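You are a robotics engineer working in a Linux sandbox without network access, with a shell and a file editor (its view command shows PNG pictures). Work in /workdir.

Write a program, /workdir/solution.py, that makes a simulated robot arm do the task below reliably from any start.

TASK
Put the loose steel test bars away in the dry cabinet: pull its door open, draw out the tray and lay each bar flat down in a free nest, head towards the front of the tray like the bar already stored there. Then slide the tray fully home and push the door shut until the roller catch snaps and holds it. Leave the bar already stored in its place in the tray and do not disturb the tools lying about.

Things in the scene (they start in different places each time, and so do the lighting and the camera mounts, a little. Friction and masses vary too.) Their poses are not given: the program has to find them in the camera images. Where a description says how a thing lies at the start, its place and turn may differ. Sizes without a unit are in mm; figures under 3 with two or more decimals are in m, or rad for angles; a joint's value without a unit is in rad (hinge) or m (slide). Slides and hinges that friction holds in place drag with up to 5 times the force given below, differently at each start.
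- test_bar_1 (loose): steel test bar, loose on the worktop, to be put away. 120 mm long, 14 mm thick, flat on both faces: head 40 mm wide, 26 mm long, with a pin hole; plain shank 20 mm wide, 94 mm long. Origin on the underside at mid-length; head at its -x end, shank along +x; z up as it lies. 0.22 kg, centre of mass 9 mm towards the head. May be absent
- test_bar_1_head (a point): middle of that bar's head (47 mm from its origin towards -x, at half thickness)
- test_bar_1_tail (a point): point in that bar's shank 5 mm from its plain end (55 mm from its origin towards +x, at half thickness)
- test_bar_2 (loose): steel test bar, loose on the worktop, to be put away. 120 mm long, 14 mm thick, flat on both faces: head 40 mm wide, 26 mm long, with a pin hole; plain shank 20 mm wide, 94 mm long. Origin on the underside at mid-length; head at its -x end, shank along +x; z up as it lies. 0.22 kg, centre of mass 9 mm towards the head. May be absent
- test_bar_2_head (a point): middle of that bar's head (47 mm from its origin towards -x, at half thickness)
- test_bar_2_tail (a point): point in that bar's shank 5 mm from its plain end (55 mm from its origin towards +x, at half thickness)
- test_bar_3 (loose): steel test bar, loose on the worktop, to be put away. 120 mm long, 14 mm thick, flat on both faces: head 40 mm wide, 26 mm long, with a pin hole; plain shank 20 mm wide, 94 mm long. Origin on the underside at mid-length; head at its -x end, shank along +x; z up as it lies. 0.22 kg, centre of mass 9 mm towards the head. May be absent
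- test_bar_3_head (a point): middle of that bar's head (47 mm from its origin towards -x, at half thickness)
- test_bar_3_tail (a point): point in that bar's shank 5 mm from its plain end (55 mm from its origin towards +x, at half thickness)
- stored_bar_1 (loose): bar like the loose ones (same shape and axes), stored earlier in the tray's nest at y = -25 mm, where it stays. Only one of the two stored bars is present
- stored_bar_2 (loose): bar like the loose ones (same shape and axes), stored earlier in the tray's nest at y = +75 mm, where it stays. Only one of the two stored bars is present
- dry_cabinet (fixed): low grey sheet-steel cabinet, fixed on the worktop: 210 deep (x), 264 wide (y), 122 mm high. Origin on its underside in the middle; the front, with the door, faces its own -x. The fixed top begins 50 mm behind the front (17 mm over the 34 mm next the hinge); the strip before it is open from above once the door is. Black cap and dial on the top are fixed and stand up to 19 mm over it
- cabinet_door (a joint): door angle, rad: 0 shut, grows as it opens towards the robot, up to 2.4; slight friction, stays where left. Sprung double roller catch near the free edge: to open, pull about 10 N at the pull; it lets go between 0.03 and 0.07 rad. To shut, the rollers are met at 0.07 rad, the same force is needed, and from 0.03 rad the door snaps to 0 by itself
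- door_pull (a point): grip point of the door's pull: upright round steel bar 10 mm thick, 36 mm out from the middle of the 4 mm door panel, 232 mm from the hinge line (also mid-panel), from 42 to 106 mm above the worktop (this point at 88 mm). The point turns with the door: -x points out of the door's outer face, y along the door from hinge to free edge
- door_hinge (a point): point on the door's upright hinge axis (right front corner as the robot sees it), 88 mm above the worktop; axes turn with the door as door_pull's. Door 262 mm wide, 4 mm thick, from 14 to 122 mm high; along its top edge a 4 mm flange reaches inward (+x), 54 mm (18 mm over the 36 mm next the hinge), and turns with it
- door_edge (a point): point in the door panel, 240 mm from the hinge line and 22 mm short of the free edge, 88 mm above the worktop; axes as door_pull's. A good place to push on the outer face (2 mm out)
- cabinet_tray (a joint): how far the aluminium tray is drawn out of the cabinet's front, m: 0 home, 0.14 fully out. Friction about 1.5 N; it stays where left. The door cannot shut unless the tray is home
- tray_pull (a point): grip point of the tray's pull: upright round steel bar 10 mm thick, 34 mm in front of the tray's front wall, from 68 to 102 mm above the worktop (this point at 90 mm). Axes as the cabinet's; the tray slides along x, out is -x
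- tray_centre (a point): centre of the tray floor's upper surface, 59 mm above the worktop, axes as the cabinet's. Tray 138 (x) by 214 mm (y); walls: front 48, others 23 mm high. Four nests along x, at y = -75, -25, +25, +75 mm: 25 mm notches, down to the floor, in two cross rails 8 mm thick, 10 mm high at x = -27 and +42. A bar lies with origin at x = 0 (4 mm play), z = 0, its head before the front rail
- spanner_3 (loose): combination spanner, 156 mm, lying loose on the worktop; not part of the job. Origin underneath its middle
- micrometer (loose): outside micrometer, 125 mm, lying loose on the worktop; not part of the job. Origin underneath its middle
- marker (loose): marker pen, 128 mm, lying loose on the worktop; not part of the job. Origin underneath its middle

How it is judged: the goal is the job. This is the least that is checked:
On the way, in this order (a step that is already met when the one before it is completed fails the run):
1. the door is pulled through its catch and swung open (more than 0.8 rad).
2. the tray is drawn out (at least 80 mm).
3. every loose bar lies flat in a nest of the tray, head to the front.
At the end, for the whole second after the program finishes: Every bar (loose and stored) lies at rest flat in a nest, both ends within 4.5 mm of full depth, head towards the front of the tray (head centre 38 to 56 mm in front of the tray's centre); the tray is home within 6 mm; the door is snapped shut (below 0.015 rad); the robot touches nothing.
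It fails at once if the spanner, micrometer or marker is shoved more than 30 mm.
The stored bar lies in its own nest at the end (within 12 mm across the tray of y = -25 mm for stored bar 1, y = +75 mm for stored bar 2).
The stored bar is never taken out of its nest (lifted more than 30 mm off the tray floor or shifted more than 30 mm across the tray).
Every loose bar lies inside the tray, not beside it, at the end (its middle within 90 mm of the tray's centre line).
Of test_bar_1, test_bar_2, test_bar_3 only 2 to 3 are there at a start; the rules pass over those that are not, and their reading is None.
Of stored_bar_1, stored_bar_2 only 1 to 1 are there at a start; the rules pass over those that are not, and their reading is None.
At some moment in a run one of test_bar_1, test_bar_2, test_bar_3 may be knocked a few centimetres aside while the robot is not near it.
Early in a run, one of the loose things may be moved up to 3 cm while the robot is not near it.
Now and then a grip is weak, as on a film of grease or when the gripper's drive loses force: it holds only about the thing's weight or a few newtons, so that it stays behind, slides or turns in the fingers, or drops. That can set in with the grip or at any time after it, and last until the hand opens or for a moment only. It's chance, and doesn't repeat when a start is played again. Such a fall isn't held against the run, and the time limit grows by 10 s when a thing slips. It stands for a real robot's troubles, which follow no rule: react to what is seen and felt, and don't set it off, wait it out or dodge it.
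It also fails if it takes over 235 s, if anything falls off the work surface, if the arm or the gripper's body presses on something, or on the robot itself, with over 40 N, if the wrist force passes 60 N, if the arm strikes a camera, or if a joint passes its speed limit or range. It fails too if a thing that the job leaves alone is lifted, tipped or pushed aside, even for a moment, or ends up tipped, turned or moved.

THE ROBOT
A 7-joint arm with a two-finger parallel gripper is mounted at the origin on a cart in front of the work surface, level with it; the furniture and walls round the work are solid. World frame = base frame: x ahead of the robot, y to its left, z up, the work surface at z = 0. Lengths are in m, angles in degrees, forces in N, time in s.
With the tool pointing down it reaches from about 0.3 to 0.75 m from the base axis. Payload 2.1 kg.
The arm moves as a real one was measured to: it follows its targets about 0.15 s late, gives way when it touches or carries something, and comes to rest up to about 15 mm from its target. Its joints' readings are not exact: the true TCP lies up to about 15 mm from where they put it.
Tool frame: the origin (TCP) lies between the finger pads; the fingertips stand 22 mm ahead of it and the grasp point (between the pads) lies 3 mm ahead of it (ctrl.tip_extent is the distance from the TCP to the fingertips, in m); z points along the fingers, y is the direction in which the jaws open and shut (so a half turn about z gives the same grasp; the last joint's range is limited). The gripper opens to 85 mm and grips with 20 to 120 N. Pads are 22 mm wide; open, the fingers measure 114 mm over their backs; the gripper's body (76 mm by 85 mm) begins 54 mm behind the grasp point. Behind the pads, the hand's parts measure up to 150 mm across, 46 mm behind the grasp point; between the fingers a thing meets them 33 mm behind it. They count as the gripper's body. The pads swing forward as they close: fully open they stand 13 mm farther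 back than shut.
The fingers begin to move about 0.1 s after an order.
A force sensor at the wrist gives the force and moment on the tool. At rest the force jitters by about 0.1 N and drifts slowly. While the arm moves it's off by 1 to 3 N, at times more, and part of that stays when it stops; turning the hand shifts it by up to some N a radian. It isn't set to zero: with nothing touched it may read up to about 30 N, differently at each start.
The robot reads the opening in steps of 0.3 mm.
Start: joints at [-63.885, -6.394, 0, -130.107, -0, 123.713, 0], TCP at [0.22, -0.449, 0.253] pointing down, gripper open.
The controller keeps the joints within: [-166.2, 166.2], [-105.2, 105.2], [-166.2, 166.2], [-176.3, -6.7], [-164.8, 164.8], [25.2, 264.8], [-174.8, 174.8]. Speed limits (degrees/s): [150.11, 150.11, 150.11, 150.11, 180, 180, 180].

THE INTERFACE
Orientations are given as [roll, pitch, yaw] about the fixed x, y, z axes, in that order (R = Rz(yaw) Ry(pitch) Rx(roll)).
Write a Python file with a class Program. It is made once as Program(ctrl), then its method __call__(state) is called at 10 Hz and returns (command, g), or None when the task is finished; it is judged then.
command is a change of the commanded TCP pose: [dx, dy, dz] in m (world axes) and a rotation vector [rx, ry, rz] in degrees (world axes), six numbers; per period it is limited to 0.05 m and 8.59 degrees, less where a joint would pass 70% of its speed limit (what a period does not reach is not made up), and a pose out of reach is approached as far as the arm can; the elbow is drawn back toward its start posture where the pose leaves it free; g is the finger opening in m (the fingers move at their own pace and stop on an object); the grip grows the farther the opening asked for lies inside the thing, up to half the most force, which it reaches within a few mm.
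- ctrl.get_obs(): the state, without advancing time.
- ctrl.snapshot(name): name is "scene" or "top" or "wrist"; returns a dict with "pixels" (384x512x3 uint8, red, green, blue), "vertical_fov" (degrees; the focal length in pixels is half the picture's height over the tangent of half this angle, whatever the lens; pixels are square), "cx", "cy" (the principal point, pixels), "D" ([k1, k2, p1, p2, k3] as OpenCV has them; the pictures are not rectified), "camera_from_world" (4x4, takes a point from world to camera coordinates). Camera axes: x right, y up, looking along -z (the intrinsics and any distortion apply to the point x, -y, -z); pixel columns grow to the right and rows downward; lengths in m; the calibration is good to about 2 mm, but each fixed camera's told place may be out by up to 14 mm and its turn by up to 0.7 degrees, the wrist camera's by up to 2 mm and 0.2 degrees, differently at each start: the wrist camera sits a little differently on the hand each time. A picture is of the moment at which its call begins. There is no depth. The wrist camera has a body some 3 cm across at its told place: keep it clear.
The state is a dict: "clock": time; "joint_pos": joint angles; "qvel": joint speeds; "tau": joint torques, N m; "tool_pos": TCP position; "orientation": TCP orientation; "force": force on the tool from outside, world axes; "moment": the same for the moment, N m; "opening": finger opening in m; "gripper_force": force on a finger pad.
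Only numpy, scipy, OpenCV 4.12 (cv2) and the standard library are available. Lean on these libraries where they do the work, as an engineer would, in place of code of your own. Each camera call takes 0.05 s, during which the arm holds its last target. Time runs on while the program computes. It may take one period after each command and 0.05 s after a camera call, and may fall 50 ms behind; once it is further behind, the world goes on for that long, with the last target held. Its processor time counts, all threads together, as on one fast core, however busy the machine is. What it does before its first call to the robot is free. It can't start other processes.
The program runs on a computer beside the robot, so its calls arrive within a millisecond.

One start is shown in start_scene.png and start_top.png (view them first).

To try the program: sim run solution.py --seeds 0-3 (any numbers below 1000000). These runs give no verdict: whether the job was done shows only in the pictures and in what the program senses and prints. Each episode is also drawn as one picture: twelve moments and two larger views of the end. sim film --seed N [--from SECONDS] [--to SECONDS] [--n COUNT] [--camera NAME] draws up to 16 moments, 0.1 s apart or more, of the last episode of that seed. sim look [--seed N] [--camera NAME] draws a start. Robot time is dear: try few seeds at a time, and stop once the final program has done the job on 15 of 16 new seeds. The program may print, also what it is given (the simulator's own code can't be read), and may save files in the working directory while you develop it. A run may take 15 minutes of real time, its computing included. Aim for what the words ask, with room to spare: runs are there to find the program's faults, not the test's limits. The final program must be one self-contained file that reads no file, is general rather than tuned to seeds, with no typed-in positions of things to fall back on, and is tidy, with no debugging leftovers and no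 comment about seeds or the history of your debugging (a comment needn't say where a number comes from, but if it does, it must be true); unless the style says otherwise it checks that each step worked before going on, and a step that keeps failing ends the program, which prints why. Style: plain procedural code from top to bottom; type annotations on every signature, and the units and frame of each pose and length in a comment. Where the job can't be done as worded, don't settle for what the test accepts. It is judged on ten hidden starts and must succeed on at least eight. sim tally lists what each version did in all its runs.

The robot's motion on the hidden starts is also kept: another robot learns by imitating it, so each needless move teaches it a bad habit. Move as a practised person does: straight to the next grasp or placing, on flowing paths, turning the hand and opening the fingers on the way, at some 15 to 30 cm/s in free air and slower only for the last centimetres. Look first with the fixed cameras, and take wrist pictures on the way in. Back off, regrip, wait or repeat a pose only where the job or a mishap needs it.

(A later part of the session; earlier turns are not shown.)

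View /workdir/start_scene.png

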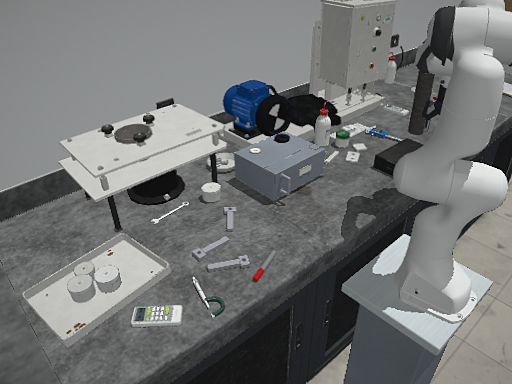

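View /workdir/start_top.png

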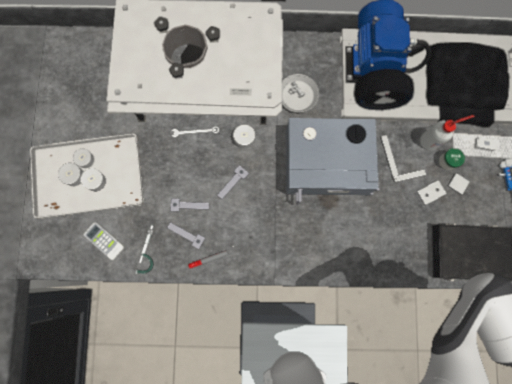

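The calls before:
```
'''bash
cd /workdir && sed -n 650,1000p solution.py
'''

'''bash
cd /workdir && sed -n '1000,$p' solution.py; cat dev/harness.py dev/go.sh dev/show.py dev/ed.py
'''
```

```text
    opening: float    # m: how far they may be open there
    spread: Array     # m, rad, bar frame: how far out the pose may be


@dataclass
class Bench:
    cabinet: Array                # pose
    top_cabinet: Array            # its pose as the top camera has it
    doubt: Array                  # covariance of JOINTS, MOUNT, CABINET and THING
    angle: float = 0.0            # rad, the door's
    out: float = 0.0              # m, how far the tray is drawn
    loose: list[Loose] = field(default_factory=list)
    filled: set[float] = field(default_factory=set)  # m, tray frame: y of the nests known to hold a bar
    stored: float | None = None   # m, tray frame: y of the stored bar's nest, once known


@dataclass
class Track:
    """The thing that the hand is making for."""
    shape: Shape
    pose: Array
    on_cabinet: bool
    share: float                  # how much of it must be in sight for a picture to be worth taking
    sighted_at: float = np.inf    # m, how far the hand had yet to go at the last sighting


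def door_pose(bench: Bench, angle: float) -> Array:
    """With the door at this angle (rad)."""
    return moved(bench.cabinet, HINGE, angle)


def tray_pose(bench: Bench) -> Array:
    return moved(bench.cabinet, TRAY_HOME - vec(bench.out, 0, 0))


def start_track(bench: Bench, shape: Shape, pose: Array, spread: Array, on_cabinet: bool, share: float) -> Track:
    """Turn to a new thing, which is within about `spread` (m, rad; its own frame) of `pose`."""
    bench.doubt[THING, :] = bench.doubt[:, THING] = 0.0
    bench.doubt[THING, THING] = within(*spread)
    return Track(shape, pose, on_cabinet, share)


def sight(arm: Arm, bench: Bench, track: Track, view: View) -> bool:
    """Find the tracked thing in a wrist view (world frame) and make a Kalman update of its pose, the
    cabinet's and the arm's calibration. Returns whether it was found."""
    position, heading = track.pose[:3], Rotation.from_euler("z", track.pose[5]).as_matrix()
    camera = np.linalg.inv(view.to_camera)
    eye, axes = camera[:3, 3], camera[:3, :3].T
    effect = np.zeros((6, len(bench.doubt)))  # of each estimate on the pose as it appears in the view
    effect[:, JOINTS] = -jacobian(*kinematics(readings(arm))[1:], position)
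    effect[:, MOUNT] = -np.hstack([np.vstack([axes.T, np.zeros((3, 3))]), jacobian(axes, eye, position)])
    effect[3:] = heading.T @ effect[3:]
    if track.on_cabinet:
        effect[:, CABINET] = np.hstack([np.eye(6, 2), jacobian(np.eye(3)[2:], bench.cabinet[:3], position)])
    effect[:, THING] = np.block([[heading, np.zeros((3, 3))], [np.zeros((3, 3)), np.eye(3)]])
    depth = 0.008 * vec(*(position - eye), 0, 0, 0)  # m: a picture tells distance least well
    doubt = effect @ bench.doubt @ effect.T + within(0.0005, 0.0005, 0.0005, 0.005, 0.005, 0.002) + np.outer(depth, depth)

    found = fit(view, track.shape, track.pose, doubt)
    surprise, sureness = found.pose - track.pose, np.linalg.inv(doubt)
    if found.quality < 0.4 or surprise @ sureness @ surprise > 40:
        return False
    if not track.on_cabinet and not has_pin_hole(view, found.pose):
        return False
    gain = bench.doubt @ effect.T @ sureness
    change = gain @ surprise
    bench.doubt -= gain @ (doubt - found.doubt) @ gain.T
    bench.doubt[THING, THING] += within(0.0005, 0.0005, 0.0003, 0, 0, 0.001)
    track.pose = track.pose + effect[:, CABINET.start:] @ change[CABINET.start:]
    bench.cabinet = bench.cabinet + np.eye(6)[:, [0, 1, 5]] @ change[CABINET]
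    before = hand_pose(arm)
    arm.errors += change[:CABINET.start]
    jump = hand_pose(arm) - before  # the hand has not moved, so its past targets go with the calibration
    arm.ways += jump
    arm.trail[:, 1:] += jump
    return True


def glance(arm: Arm, bench: Bench, track: Track, goal: Array, held: Array | None = None) -> View | None:
    """On the way to the target `goal`, take a wrist picture and sight the tracked thing if it is near and
    well in view and the hand has come a good deal closer since the last sighting. `held` is the pose of
    a bar in the hand frame. Returns the picture, if one was taken."""
    hand = hand_pose(arm)
    to_go = float(np.linalg.norm((goal - hand)[:3]))
    if arm.state["clock"] - arm.last_look < 0.3 or not 0.03 < to_go < 0.7 * track.sighted_at:
        return None
    view = world_view(arm, arm.lens, held)
    edges = edges_of(view, track.shape, track.pose)
    away = np.linalg.norm((locate(track.pose, edges[:, :3].mean(0)) - hand[:3])[:2])
    if away > 0.13 or share_in_sight(view, edges, track.pose) < track.share:
        return None
    picture = wrist_picture(arm)
    if sight(arm, bench, track, world_view(arm, picture, held)):
        track.sighted_at = to_go
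    return picture


def home_in(arm: Arm, bench: Bench, track: Track, route: Route, speeds: list[float], goal: Callable[[], Array]) -> Moves:
    """Follow the route to above the tracked thing, sighting it on the way, and go down to the target
    `goal`. Returns whether the hand got there."""
    def look() -> bool:
        glance(arm, bench, track, goal())
        return False

    yield from travel(arm, route, speeds, look)
    yield from stay(arm, 10, lambda: look() or track.sighted_at < np.inf)
    if track.sighted_at == np.inf:
        return False
    return (yield from descend(arm, lambda: [raised(goal(), 0.02), goal()], [0.15, 0.07], look))


# ---------------------------------------------------------------- looking from the top camera

def find_cabinet(view: View) -> Array:
    """The shut cabinet's pose in a top picture, sought all over the arm's reach ahead."""
    guesses = [vec(0.55, 0, 0, 0, 0, yaw) for yaw in np.arange(-6, 7) * 0.07]
    rough = search(view, lid_shape(np.zeros(3)), guesses, 0.24, 0.01)[0]
    found = fit(view, lid_shape, rough, within(0.008, 0.008, 0, 0, 0, 0.025))
    if found.quality < 0.45:
        raise Stuck("the cabinet is not to be seen")
    return found.pose


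def finger_room(view: View, bar: Array) -> tuple[float, float]:
    """Where along a bar's shank (m, bar frame) and how far open (m) the fingers come down clear of
    whatever lies beside it in a top picture, as near the centre of mass as may be."""
    xs = ys = np.arange(-0.07, 0.0701, 0.001)
    patch = np.log(sample(view.colour, plan_pixels(view, bar, xs, ys, 0.01)).astype(np.float32) + 12.0)
    unlike = patch - np.median(patch, (0, 1))
    things = (unlike.mean(2) > 0.27) | (np.ptp(unlike, axis=2) > 0.25)
    options = []
    for opening in (WIDE, NARROW):
        for grip_x in np.arange(BAR_GRIP_X, 0.022, 0.005):
            rows = (np.abs(ys) > 0.015) & (np.abs(ys) < opening / 2 + 0.012)
            in_the_way = things[rows][:, np.abs(xs - grip_x) < 0.015].sum()
            options.append((in_the_way + 300 * grip_x + 2 * (opening == NARROW), grip_x, opening))
    return min(options)[1:]


def over_cabinet(bench: Bench, point: Array) -> bool:
    """Whether a point (m, world) is within the ground plan of the cabinet and its drawn tray."""
    x, y, _ = localise(bench.cabinet, point)
    return abs(y) < 0.12 and x > min(-0.11, -0.06 - bench.out)


def loose_bars(view: View, bench: Bench) -> list[Loose]:
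    """The bars on the worktop in a top picture, placed relative to the cabinet as last seen."""
    bars: list[Loose] = []
    within_reach = vec(0.51, bench.top_cabinet[1] + 0.3, 0, 0, 0, 0)
    for guess in scan_for_bars(view, within_reach, 0.22, 0.3, 8):
        found = refine(view, BAR_TOP, guess, guess, within(0.01, 0.01, 0, 0, 0, 0.1), (3, 2))
        pose = found.pose + (bench.cabinet - bench.top_cabinet) * vec(1, 1, 0, 0, 0, 0)
        new = all(np.linalg.norm(pose[:2] - bar.pose[:2]) > 0.018 for bar in bars)
        if new and found.quality > 0.62 and has_pin_hole(view, found.pose) and not over_cabinet(bench, pose[:3]):
            bars.append(Loose(pose, *finger_room(view, found.pose), vec(0.014, 0.014, 0, 0, 0, 0.09)))
    return bars


def top_view(arm: Arm) -> View:
    return make_view(arm.ctrl.snapshot("top"))


def first_look(arm: Arm) -> Bench:
    view = top_view(arm)
    cabinet = find_cabinet(view)
    bench = Bench(cabinet, cabinet, within(*FIRST_DOUBT))
    bench.loose = loose_bars(view, bench)
    if not bench.loose:
        raise Stuck("no loose bar is to be seen")
    return bench


# ---------------------------------------------------------------- 1. opening the door

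def track_door(bench: Bench, angle_spread: float) -> Track:
    """`angle_spread` (rad) is how far out the door's angle may be."""
    return start_track(bench, door_shape, door_pose(bench, bench.angle), vec(0.001, 0.001, 0.001, 0, 0, angle_spread), True, 0.55)


def widest_angle(bench: Bench) -> float:
    """How far (rad) the door can be swung before the last joint nears its limit."""
    for angle in np.arange(DOOR_OPEN, 1.6, -0.01):
        pull = moved(door_pose(bench, angle), DOOR_GRIP)
        if pull[5] - np.arctan2(pull[1], pull[0]) < WRIST_LIMIT:
            break
    return float(angle)


def angle_at_hand(arm: Arm, bench: Bench, local: Array) -> float:
    """The door's angle (rad) if its point `local` (m, door frame) is where the hand is."""
    x, y, _ = localise(door_pose(bench, np.pi / 2), hand_pose(arm)[:3])
    return float(np.pi / 2 + wrap(np.arctan2(y, x) - np.arctan2(local[1], local[0])))


def swing_open(arm: Arm, bench: Bench) -> Moves:
    """Swing the door open by its pull, for as long as that stays in the fingers."""
    angles = np.linspace(bench.angle, widest_angle(bench), 21)[1:]
    arc = np.array([moved(door_pose(bench, angle), DOOR_GRIP) for angle in angles])
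    give = np.zeros(6)  # m, world: how far the arc has given way to the hinge

    def slipped() -> bool:
        if not holds(arm, ON_PULL):
            return True
        hand = hand_pose(arm)
        spoke = (hand - door_pose(bench, 0))[:2]
        give[:2] += 0.25 * spoke * (spoke @ (hand - intended(arm, LAG))[:2]) / (spoke @ spoke)
        bench.angle = angle_at_hand(arm, bench, DOOR_GRIP)
        return False

    if (yield from travel(arm, lambda: list(arc + give), [0.07] + [0.23] * 19, slipped, stop=True, touching=True)):
        yield from stay(arm, 2, slipped, True)


def open_door(arm: Arm, bench: Bench) -> Moves:
    angle_spread = 0.0
    for _ in range(TRIES):
        up, door = rise_clear(arm), track_door(bench, angle_spread)
        arm.opening = WIDE

        def route() -> list[Array]:
            return [up, moved(door.pose, vec(-0.012, 0.14, 0.25)), raised(moved(door.pose, DOOR_GRIP), 0.065)]

        if (yield from home_in(arm, bench, door, route, [0.2, CRUISE, 0.22], lambda: moved(door.pose, DOOR_GRIP))):
            bench.angle, angle_spread = door.pose[5] - bench.cabinet[5], 0.12
            if (yield from grip(arm, ON_PULL)):
                yield from swing_open(arm, bench)
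            yield from let_go(arm, WIDE)
            if bench.angle > widest_angle(bench) - 0.1:
                return
        print(f"the door is not yet open ({bench.angle:.2f} rad)")
    raise Stuck("the door does not open")


# ---------------------------------------------------------------- 2. drawing the tray

def track_tray(bench: Bench, shape: Shape, slide_spread: float, share: float) -> Track:
    """`slide_spread` (m) is how far out the tray's travel may be."""
    return start_track(bench, shape, tray_pose(bench), vec(slide_spread, 0.001, 0.001, 0, 0, 0.002), True, share)


def travel_of(bench: Bench, point: Array, local: Array) -> float:
    """How far (m) the tray is out if its point `local` (m, tray frame) is at `point` (m, world)."""
    return float(TRAY_HOME[0] + local[0] - localise(bench.cabinet, point)[0])


def pull_out(arm: Arm, bench: Bench) -> Moves:
    """Draw the tray against its stop, for as long as its pull stays in the fingers."""
    way = TRAY_TRAVEL - bench.out
    route = [moved(aim(arm), vec(-length, 0, 0)) for length in (way - 0.01, way + 0.012)]
    grasp = localise(tray_pose(bench), hand_pose(arm)[:3])  # m, tray frame

    def slipped() -> bool:
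        if not holds(arm, ON_PULL):
            return True
        bench.out = min(TRAY_TRAVEL, travel_of(bench, hand_pose(arm)[:3], grasp))
        return False

    if (yield from travel(arm, lambda: route, [0.17, 0.06], slipped, stop=True, touching=True)):
        yield from stay(arm, 2, slipped, True)


def draw_tray(arm: Arm, bench: Bench) -> Moves:
    slide_spread = 0.002
    for _ in range(TRIES):
        up, tray = rise_clear(arm), track_tray(bench, tray_front_shape, slide_spread, 0.55)

        def route() -> list[Array]:
            return [up, raised(moved(tray.pose, TRAY_GRIP + vec(0.01, 0, 0)), 0.1), raised(moved(tray.pose, TRAY_GRIP), 0.06)]

        if (yield from home_in(arm, bench, tray, route, [0.2, CRUISE, 0.17], lambda: moved(tray.pose, TRAY_GRIP))):
            bench.out, slide_spread = travel_of(bench, tray.pose[:3], np.zeros(3)), 0.015
            if (yield from grip(arm, ON_PULL)):
                yield from pull_out(arm, bench)
            yield from let_go(arm, WIDE)
            if bench.out > TRAY_TRAVEL - 0.006:
                return
        print(f"the tray is not yet out ({1000 * bench.out:.0f} mm)")
    raise Stuck("the tray does not come out")


# ---------------------------------------------------------------- 3. putting the bars away

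def grip_target(bar: Array, grip_x: float) -> Array:
    """Target for gripping a bar (pose) at grip_x (m, bar frame), its head on the camera's side. Where
    the last joint cannot turn quite that far, the closing fingers turn the bar the rest of the way."""
    x, y, z = locate(bar, vec(grip_x, 0, 0.007)) + vec(0, 0, BAR_GRIP_Z - 0.007)
    bearing = np.arctan2(y, x)
    return vec(x, y, z, 0, bar[4], bearing + np.clip(wrap(bar[5] - bearing), -WRIST_LIMIT, WRIST_LIMIT))


def gate(bench: Bench, inside: Array, outside: Array) -> Array:
    """The target at the clear height where the way between two targets leaves the cabinet behind."""
    near, far = localise(bench.cabinet, np.stack([inside[:3], outside[:3]]))[:, 1]
    return level_at(inside + np.clip((CLEAR_Y - near) / max(far - near, 1e-6), 0, 1) * (outside - inside), CLEAR_Z)


def pick_up(arm: Arm, bench: Bench, bar: Loose) -> Moves:
    """Grip a bar's shank. Returns the bar's pose in the hand frame, or None."""
    shape = bar_anywhere_shape if bar.pose[2] > 0.03 else bar_shape
    up, track = rise_clear(arm), start_track(bench, shape, bar.pose, bar.spread, False, 0.8)

    def shank() -> Array:
        return grip_target(track.pose, bar.grip_x)

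    def route() -> list[Array]:
        return [gate(bench, up, shank()), raised(shank(), 0.075)]

    yield from travel(arm, lambda: [up], [0.2])
    arm.opening = bar.opening
    if (yield from home_in(arm, bench, track, route, [CRUISE, CRUISE], shank)) and (yield from grip(arm, ON_SHANK)):
        x, _, z = localise(hand_pose(arm), track.pose[:3])
        return vec(x, 0, z, 0, 0, 0)
    return None


def held_pose(arm: Arm, picture: View, held: Array) -> Array | None:
    """The pose (hand frame) of the bar that was at `held` in the hand. None if it has slid or turned so
    far that it cannot be laid down with the fingers between the rails."""
    view = hand_view(arm, picture)
    found = fit(view, bar_anywhere_shape, held, within(0.002, 0.001, 0.002, 0.002, 0.01, 0.006))
    if found.quality < 0.45 or abs(found.pose[2] - held[2]) > 0.002 or not has_pin_hole(view, found.pose):
        found = fit(view, bar_anywhere_shape, held, within(0.006, 0.001, 0.0025, 0.002, 0.15, 0.006))
    x, _, z, _, pitch, _ = found.pose
    usable = -0.027 < x < 0.0095 and -0.034 < z < -0.0215 and abs(pitch) < 0.15
    return found.pose if usable and found.quality > 0.35 and has_pin_hole(view, found.pose) else None


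def lay_in_nest(arm: Arm, bench: Bench, held: Array, nest: float) -> Moves:
    """Lift the bar (`held`: its pose in the hand frame), carry it over and lower it into the nest at
    y = `nest` (m, tray frame). Returns whether it is down and can be let go."""
    start, tray = aim(arm), track_tray(bench, tray_shape, 0.003, 0.35)
    lean = LEAN if nest == NESTS[0] else 0.0
    lifted, astray = False, False

    def seat(back: float = 0.0, up: float = 0.0) -> Array:
        """Target with the bar in the nest, or `back` (m) towards the rear and `up` (m) from there."""
        bar = moved(tray.pose, vec(NEST_X + back, nest, up + 0.02 * lean)) - vec(0, 0, 0, lean, 0, 0)
        return pose_of(matrix(bar) @ np.linalg.inv(matrix(held)), bar[5])

    def slipped() -> bool:
        nonlocal held, lifted, astray
        astray = not holds(arm, ON_SHANK)
        picture = None
        if not astray and lifted:
            picture = glance(arm, bench, tray, seat(), held)
        elif not astray and hand_pose(arm)[2] > start[2] + 0.025:
            picture, lifted = wrist_picture(arm), True
        if picture is not None:
            seen = held_pose(arm, picture, held)
            held, astray = (held, True) if seen is None else (seen, False)
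        return astray
```

```text
        return astray

    def in_line() -> bool:
        along, across, _ = hand_pose(arm)[:3] - seat()[:3]
        along, across, _ = rotation(tray.pose).inv().apply([along, across, 0])
        return abs(along) < 0.003 and abs(across) < 0.0015

    def route() -> list[Array]:
        over = level_at(seat(0.005), CLEAR_Z)
        return [raised(start, 0.05), gate(bench, over, start), over]

    yield from travel(arm, route, [0.18, CRUISE, CRUISE], slipped)
    for _ in range(3):
        if astray:
            return False
        past_wall = yield from descend(arm, lambda: [seat(0.004, 0.04), seat(0, 0.022), seat(0, 0.013)],
                                       [0.15, 0.09, 0.05], slipped, stop=False)
        if past_wall:
            yield from stay(arm, 8, in_line)
            yield from descend(arm, lambda: [seat()], [0.045])
            if hand_pose(arm)[2] < seat()[2] + 0.006:
                bench.out = travel_of(bench, tray.pose[:3], np.zeros(3))
                return True
        if not astray:
            print("the bar came down on something")
            tray.sighted_at, above = np.inf, seat(0.004, max(0.05, aim(arm)[2] - seat()[2] + 0.015))
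            yield from travel(arm, lambda: [above], [0.12], slipped, stop=True)
    return False


def put_back(arm: Arm, bench: Bench, place: Array) -> Moves:
    """Set a bar that hangs askew in the fingers down at the target where it was gripped."""
    here = rise_clear(arm) if over_cabinet(bench, aim(arm)[:3]) else aim(arm)
    above = level_at(place, max(here[2], place[2] + 0.05))
    yield from travel(arm, lambda: [here, above], [0.2, 0.2])
    yield from descend(arm, lambda: [place], [0.08], lambda: not holds(arm, ON_SHANK))
    yield from let_go(arm, WIDE)


def seated(tray: Array, bar: Array) -> float | None:
    """The nest (y, m, tray frame) in which a bar lies flat and head to the front, if any."""
    head, front, back = localise(tray, locate(bar, np.array([[-0.047, 0, 0], [-0.027, 0, 0], [0.042, 0, 0]])))
    nest = min(NESTS, key=lambda y: abs(y - front[1]))
    in_notches = max(abs(front[1] - nest), abs(back[1] - nest)) < 0.004
    return nest if in_notches and -0.056 < head[0] < -0.042 and max(head[2], back[2]) < 0.005 else None


def check_nests(arm: Arm, bench: Bench, picture: View, nests: set[float]) -> None:
    """Note which of these nests (y, m, tray frame) hold a bar in a wrist picture, and where the stored one is."""
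    tray = track_tray(bench, tray_shape, 0.003, 0.0)
    if sight(arm, bench, tray, world_view(arm, picture)):
        bench.out = travel_of(bench, tray.pose[:3], np.zeros(3))
    view, empty = world_view(arm, picture), set()
    for nest in (nests | set(STORED_NESTS) if bench.stored is None else nests) - bench.filled:
        place = moved(tray.pose, vec(NEST_X, nest, 0))
        if share_in_sight(view, disc(-47, 0, 14, 10, 12, 0), place) > 0.9:
            found = fit(view, bar_anywhere_shape, place, within(0.003, 0.002, 0.002, 0.01, 0.02, 0.02))
            there = found.quality > 0.35 and has_pin_hole(view, found.pose) and seated(tray.pose, found.pose) == nest
            (bench.filled if there else empty).add(nest)
    if bench.stored is None:
        seen = [nest for nest in STORED_NESTS if nest in bench.filled]
        possible = seen or [nest for nest in STORED_NESTS if nest not in empty]
        if seen or len(possible) == 1:
            bench.stored = possible[0]
            bench.filled.add(bench.stored)


def taken_nests(bench: Bench) -> set[float]:
    """The nests (y, m, tray frame) to keep out of: until the stored bar is seen, both of its places."""
    return bench.filled | set(STORED_NESTS) if bench.stored is None else bench.filled


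def stray_bars(view: View, bench: Bench, spot: Array, in_tray: bool) -> list[Array]:
    """Poses of the bars out of their nests in a wrist view, the topmost first: on the worktop round
    `spot` (m, world) and, if asked, askew in the tray."""
    tray = tray_pose(bench)
    fits = [fit(view, bar_shape, guess, within(*FLAT))
            for guess in scan_for_bars(view, vec(*spot[:2], 0, 0, 0, 0), 0.13, 0.15, 4)]
    fits = [found for found in fits if not over_cabinet(bench, found.pose[:3])]
    for bright in (-1, 1) if in_tray else ():
        fits += [fit(view, bar_anywhere_shape, guess, within(*ASKEW))
                 for guess in scan_for_bars(view, raised(tray, 0.01), 0.08, 0.12, 6, bright)]
    bars = [moved(tray, vec(NEST_X, nest, 0)) for nest in taken_nests(bench)]
    stowed, eye = len(bars), np.linalg.inv(view.to_camera)[:3, 3]

    def bearing(bar: Array) -> Array:
        ray = locate(bar, vec(-0.047, 0, 0.014)) - eye
        return ray / np.linalg.norm(ray)

    for found in sorted(fits, key=lambda found: -found.quality * found.share):
        new = all(np.linalg.norm(bearing(found.pose) - bearing(other)) > 0.035 for other in bars)
        if new and found.quality > 0.5 and found.share > 0.6 and has_pin_hole(view, found.pose):
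            bars.append(found.pose)
    return sorted(bars[stowed:], key=lambda bar: (-round(bar[2], 2), np.linalg.norm((bar[:3] - spot)[:2])))


def look_again(arm: Arm, bench: Bench, spot: Array, grip_x: float) -> Moves:
    """Look down on the place (m, world) where a bar went astray. Returns the bar that lies loose
    there, to be gripped at grip_x (m, bar frame) if on the worktop, or None."""
    in_tray = localise(bench.cabinet, spot)[1] < 0.15
    centre = tray_pose(bench) if in_tray else vec(*spot[:2], 0, 0, 0, aim(arm)[5])
    up, lookout = rise_clear(arm), moved(centre, vec(0.045, 0, 0.18))
    yield from travel(arm, lambda: [up, lookout], [0.2, 0.2], stop=True)
    picture = wrist_picture(arm)
    if in_tray:
        check_nests(arm, bench, picture, set(NESTS))
    for pose in stray_bars(world_view(arm, picture), bench, spot, in_tray):
        if pose[2] > 0.03:
            return Loose(pose, BAR_GRIP_X, NARROW + 0.004, 0.6 * ASKEW)
        return Loose(pose, grip_x, NARROW + 0.004, FLAT)
    return None


def next_nest(bench: Bench, to_go: int) -> float:
    """The nest to fill next (y, m, tray frame). The one next the hinge is used only if it must be, and
    then first; the others from the far side on, so that a bar is seldom carried over another."""
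    free = [nest for nest in NESTS if nest not in taken_nests(bench)]
    if not free:
        raise Stuck("no nest is seen to be free")
    spare = len(free) + (bench.stored is None) - to_go
    return free[min(max(spare, 0), len(free) - 1)]


def next_bar(arm: Arm, bench: Bench) -> Loose | None:
    """The easiest bar that the top camera now shows, else one that the arm hides from it."""
    bars = loose_bars(top_view(arm), bench) or bench.loose
    if not bars:
        return None
    bar = min(bars, key=lambda bar: (bar.grip_x, bar.pose[1]))
    bench.loose.sort(key=lambda known: np.linalg.norm((known.pose - bar.pose)[:2]))
    if bench.loose and np.linalg.norm((bench.loose[0].pose - bar.pose)[:2]) < 0.07:
        del bench.loose[0]
    return bar


def stow(arm: Arm, bench: Bench, bar: Loose, nest: float) -> Moves:
    """Put a bar in the nest at y = `nest` (m, tray frame); returns whether it is seen to lie there."""
    held = yield from pick_up(arm, bench, bar)
    place = aim(arm)
    if held is None:
        yield from let_go(arm, bar.opening)
    elif (yield from lay_in_nest(arm, bench, held, nest)):
        yield from let_go(arm, IN_NEST)
        yield from stay(arm, 1, touching=True)
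        check_nests(arm, bench, wrist_picture(arm), {nest})
    elif holds(arm, ON_SHANK):
        yield from put_back(arm, bench, place)
    return nest in bench.filled


def stow_bars(arm: Arm, bench: Bench) -> Moves:
    total, mishaps, stray = len(bench.loose), 0, None
    while (to_go := total - len(bench.filled - {bench.stored})) > 0:
        if mishaps > 2 * TRIES:
            raise Stuck(f"{to_go} of the bars cannot be put away")
        bar, stray = stray or next_bar(arm, bench), None
        if bar is None:
            print("a bar is missing")
            mishaps += 1
            stray = yield from look_again(arm, bench, tray_pose(bench)[:3], BAR_GRIP_X)
        elif not (yield from stow(arm, bench, bar, next_nest(bench, to_go))):
            print("a bar went astray")
            mishaps += 1
            stray = yield from look_again(arm, bench, hand_pose(arm)[:3], bar.grip_x)


# ---------------------------------------------------------------- 4. shutting the tray and the door

def push_force(arm: Arm, bench: Bench, unloaded: Array) -> float:
    """How hard (N) the hand pushes into the cabinet, given the wrist's reading (N, world) with no load."""
    return float(rotation(bench.cabinet).inv().apply(unloaded - arm.state["force"])[0])


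def push_tray_home(arm: Arm, bench: Bench) -> Moves:
    for _ in range(TRIES):
        up = rise_clear(arm)
        before_pull = moved(tray_pose(bench), TRAY_PUSH - vec(0.016, 0, 0))
        home = moved(bench.cabinet, TRAY_HOME + TRAY_PUSH)
        yield from travel(arm, lambda: [level_at(up, up[2] - 0.015)], [0.2])
        yield from travel(arm, lambda: [level_at(before_pull, CLEAR_Z - 0.015)], [CRUISE], lambda: shut_fingers_if_clear(arm))
        arm.opening = 0.0
        if (yield from descend(arm, lambda: [before_pull], [0.15], stop=False)):
            yield from stay(arm, 1)
            unloaded = arm.state["force"].copy()

            def at_stop() -> bool:
                bench.out = min(bench.out, travel_of(bench, hand_pose(arm)[:3], TRAY_PUSH))
                return push_force(arm, bench, unloaded) > (12.0 if bench.out < 0.005 else 25.0)

            route = [moved(home, vec(x, 0, 0)) for x in (-bench.out + 0.005, -0.012, 0.022)]
            yield from travel(arm, lambda: route, [0.09, 0.17, 0.05], at_stop, stop=True, touching=True)
            relax(arm)
            yield from travel(arm, lambda: [raised(moved(home, vec(-bench.out - 0.012, 0, 0)), 0.008)], [0.12], touching=True)
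            if bench.out < 0.004:
                return
        print(f"the tray is not yet home ({1000 * bench.out:.0f} mm)")
    raise Stuck("the tray does not go home")


def shut_fingers_if_clear(arm: Arm) -> bool:
    if hand_pose(arm)[2] > 0.12:
        arm.opening = 0.0
    return False


def push_target(bench: Bench, angle: float, standoff: float) -> Array:
    """Target with the fingers `standoff` (m) from the door's face at this angle (rad). The hand need
    not turn all the way with the door."""
    return moved(door_pose(bench, angle), DOOR_PUSH - vec(standoff, 0, 0), -0.3 * angle)


def shut_door(arm: Arm, bench: Bench) -> Moves:
    for attempt in range(TRIES):
        up, door = rise_clear(arm), track_door(bench, 0.03)

        def beside() -> Array:
            return push_target(bench, door.pose[5] - bench.cabinet[5], 0.035)

        def watch() -> bool:
            glance(arm, bench, door, beside())
            return False

        yield from travel(arm, lambda: [up, level_at(beside(), CLEAR_Z + 0.005)], [0.2, CRUISE], watch)
        if (yield from descend(arm, lambda: [beside()], [0.15], stop=False)):
            bench.angle = door.pose[5] - bench.cabinet[5]
            angles = np.linspace(bench.angle, min(bench.angle, 0.13), 16)
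            arc = [push_target(bench, angle, 0.0) for angle in angles] + [push_target(bench, 0.0, -0.02 - 0.004 * attempt)]
            unloaded = arm.state["force"].copy()

            def snapped() -> bool:
                nonlocal unloaded
                bench.angle = min(bench.angle, angle_at_hand(arm, bench, DOOR_PUSH))
                if bench.angle > 0.15:
                    unloaded = arm.state["force"].copy()
                return bench.angle < 0.012 or push_force(arm, bench, unloaded) > 27.0

            yield from travel(arm, lambda: arc, [0.13] + [0.24] * 15 + [0.06], snapped, stop=True, touching=True)
            relax(arm)
        away = [push_target(bench, max(bench.angle, 0.0), 0.02), raised(push_target(bench, max(bench.angle, 0.0), 0.012), 0.1)]
        yield from travel(arm, lambda: away, [0.12, 0.2], stop=True)
        door = track_door(bench, 0.04)
        if sight(arm, bench, door, world_view(arm, wrist_picture(arm))):
            bench.angle = door.pose[5] - bench.cabinet[5]
        if bench.angle < 0.02:
            return
        print(f"the door is not yet shut ({bench.angle:.2f} rad)")
    raise Stuck("the door does not shut")


# ---------------------------------------------------------------- the job

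def do_job(arm: Arm) -> Moves:
    bench = first_look(arm)
    yield from open_door(arm, bench)
    yield from draw_tray(arm, bench)
    yield from stow_bars(arm, bench)
    yield from push_tray_home(arm, bench)
    yield from shut_door(arm, bench)
    print(f"done: {len(bench.filled)} bars in the tray, tray home, door shut")


class Program:
    def __init__(self, ctrl: Any) -> None:
        self.ctrl = ctrl
        self.arm: Arm | None = None
        self.moves: Moves | None = None

    def __call__(self, state: dict[str, Any]) -> Command | None:
        if self.arm is None:
            self.arm = take_over(self.ctrl, state)
            self.moves = do_job(self.arm)
        self.arm.state = state
        try:
            return next(self.moves, None)
        except Stuck as reason:
            print(f"stopped: {reason}")
            return None

import pickle as _pk,time as _tm,hashlib as _h
class _Rec:
    def __init__(s,c): s.c=c;s.f=None;s.n=-1;s.buf=[]
    def get_obs(s): return s.c.get_obs()
    def put(s,k,v): _pk.dump((k,v),s.f)
    def snapshot(s,n):
        st=s.c.get_obs();a=s.c.snapshot(n);s.n+=1;s.t=st['clock'];s.put('s',dict(a,state=st,name=n)) if s.n<92 else 0;return a
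_P=Program;_fit=fit;_print=print
class Program(_P):
    def __init__(s,c):
        s.r=_Rec(c);_P.__init__(s,s.r);g=globals()
        def fit(view,shape,*a,**k):
            t=_tm.process_time();f=_fit(view,shape,*a,**k);s.r.put('f',(s.r.n,s.r.t,shape.__name__,(f.pose,f.quality,f.share),(view.to_camera,np.packbits(view.clear>.5),a[0].copy()),_tm.process_time()-t));return f
        g['fit']=fit
        s.bad=0
        def pr(*a): s.bad+=1;_print('%.1f'%s.arm.state['clock'],*a)
        g['print']=pr
    def __call__(s,st):
        if s.r.f is None:
            name='/workdir/data/r%d.pkl'%(_tm.time_ns()//1000%10**10);s.r.f=open(name,'wb',buffering=0);_print('LOG',name)
        r=_P.__call__(s,st)
        s.r.put('l',(s.arm.trail[-1,1:].copy(),st,s.arm.trim.copy(),intended(s.arm,LAG),hand_pose(s.arm),s.arm.errors.copy(),s.arm.lead.copy(),s.arm.sent.copy()))
        return None if s.bad>globals().get('MAXBAD',2) else r
#!/bin/bash
# usage: go.sh seeds [patchfile]
cd /workdir; cat solution.py $2 dev/harness.py > dev/logged.py
sim run dev/logged.py --seeds $1 > dev/out.txt
awk '/^seed [0-9]+:/{s=$2; sub(":","",s)} /LOG/{print "mv "$2" /workdir/data/seed"s".pkl"}' dev/out.txt | sh
grep -v -e LOG -e 'printed:' dev/out.txt
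import sys;sys.path.insert(0,'/workdir')
from u import *
import solution as S
def plog(log,t0=0,t1=999,k=1):
    f=lambda a:' '.join('%5.1f'%x for x in a)
    f0=log[0][1]['force']
    for q,s,tr,due,h,*_ in log[::int(k)]:
        if t0<=s['clock']<=t1:
            print('%5.2f'%s['clock'],' '.join('%4.0f'%x for x in q[:3]*1e3),'%4.0f'%np.degrees(q[5]),'|e',f((h-due)[:3]*1e3),f(np.degrees((h-due)[3:])),'|F',f(s['force']-f0),'|g %.1f %.0f q7 %.0f'%(s['opening']*1e3,s['gripper_force'],s['joint_pos'][6]))
def pfits(fs,t0=0,t1=999):
    for n,t,name,(p,q,sh),(T,_,ex),dt in fs:
        if t0<=t<=t1:print(n,'%.1f %-10s'%(t,name[:-6][:10]),' '.join('%6.1f'%x for x in np.r_[p[:3]*1e3,np.degrees(p[3:])]),'| d',' '.join('%5.1f'%x for x in (p-ex)[:3]*1e3),'q %.2f s %.2f %dms'%(q,sh,dt*1e3))
def pic(sn,fs,i,k=2):
    v=S.make_view(sn[i]);im=sn[i]['pixels'][...,::-1].copy();im=cv2.resize(im,None,fx=k,fy=k,interpolation=cv2.INTER_LINEAR);first=True
    for n,t,name,(p,q,sh),(T,cl,ex),dt in fs:
        if n==i:
            if first:
                c,_=cv2.findContours(cv2.resize(np.unpackbits(cl).reshape(384,512),None,fx=k,fy=k,interpolation=0),cv2.RETR_LIST,cv2.CHAIN_APPROX_SIMPLE);cv2.drawContours(im,c,-1,(255,128,0));first=False
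            w=v._replace(to_camera=T)
            if q>.3:
              for u in S.edge_pixels(w,S.edges_of(w,getattr(S,name),p),p)[0]:
                if abs(u).max()<2000: cv2.circle(im,tuple(np.round(((u+.5)*k-.5)*8).astype(int)),8,(0,0,255),-1,cv2.LINE_AA,3)
    cv2.putText(im,'%d t=%.1f'%(i,sn[i]['state']['clock']),(5,20),0,.6,(0,255,255),2);return im
if __name__=='__main__':
    log,sn,fs=stream(f'/workdir/data/seed{sys.argv[1]}.pkl','lsf');a=[float(x) for x in sys.argv[3:]]
    if 'l' in sys.argv[2]:plog(log,*a)
    if 'f' in sys.argv[2]:pfits(fs,*a[:2]);print('errors',np.degrees(log[-1][5][:7]).round(2),log[-1][5][7:])
    if 'p' in sys.argv[2]:cv2.imwrite('/workdir/m.png',grid([pic(sn,fs,int(i)) for i in a],2))
    if 'a' in sys.argv[2]:cv2.imwrite('/workdir/m.png',grid([pic(sn,fs,i,1) for i in range(len(sn)) if not a or a[0]<=sn[i]['state']['clock']<=a[1]],4))
import re
P='/workdir/solution.py'
src=open(P).read()
def rep(a,b):
    global src
    assert src.count(a)==1,(src.count(a),a)
    src=src.replace(a,b)
def func(name,new):
    global src
    m=re.search(r'^def %s\(.*?(?=\n\n\n)'%name,src,re.S|re.M);assert m,name
    src=src[:m.start()]+new.strip('\n')+src[m.end()+(0 if new.strip() else 3):]
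def save(): open(P,'w').write(src)
```

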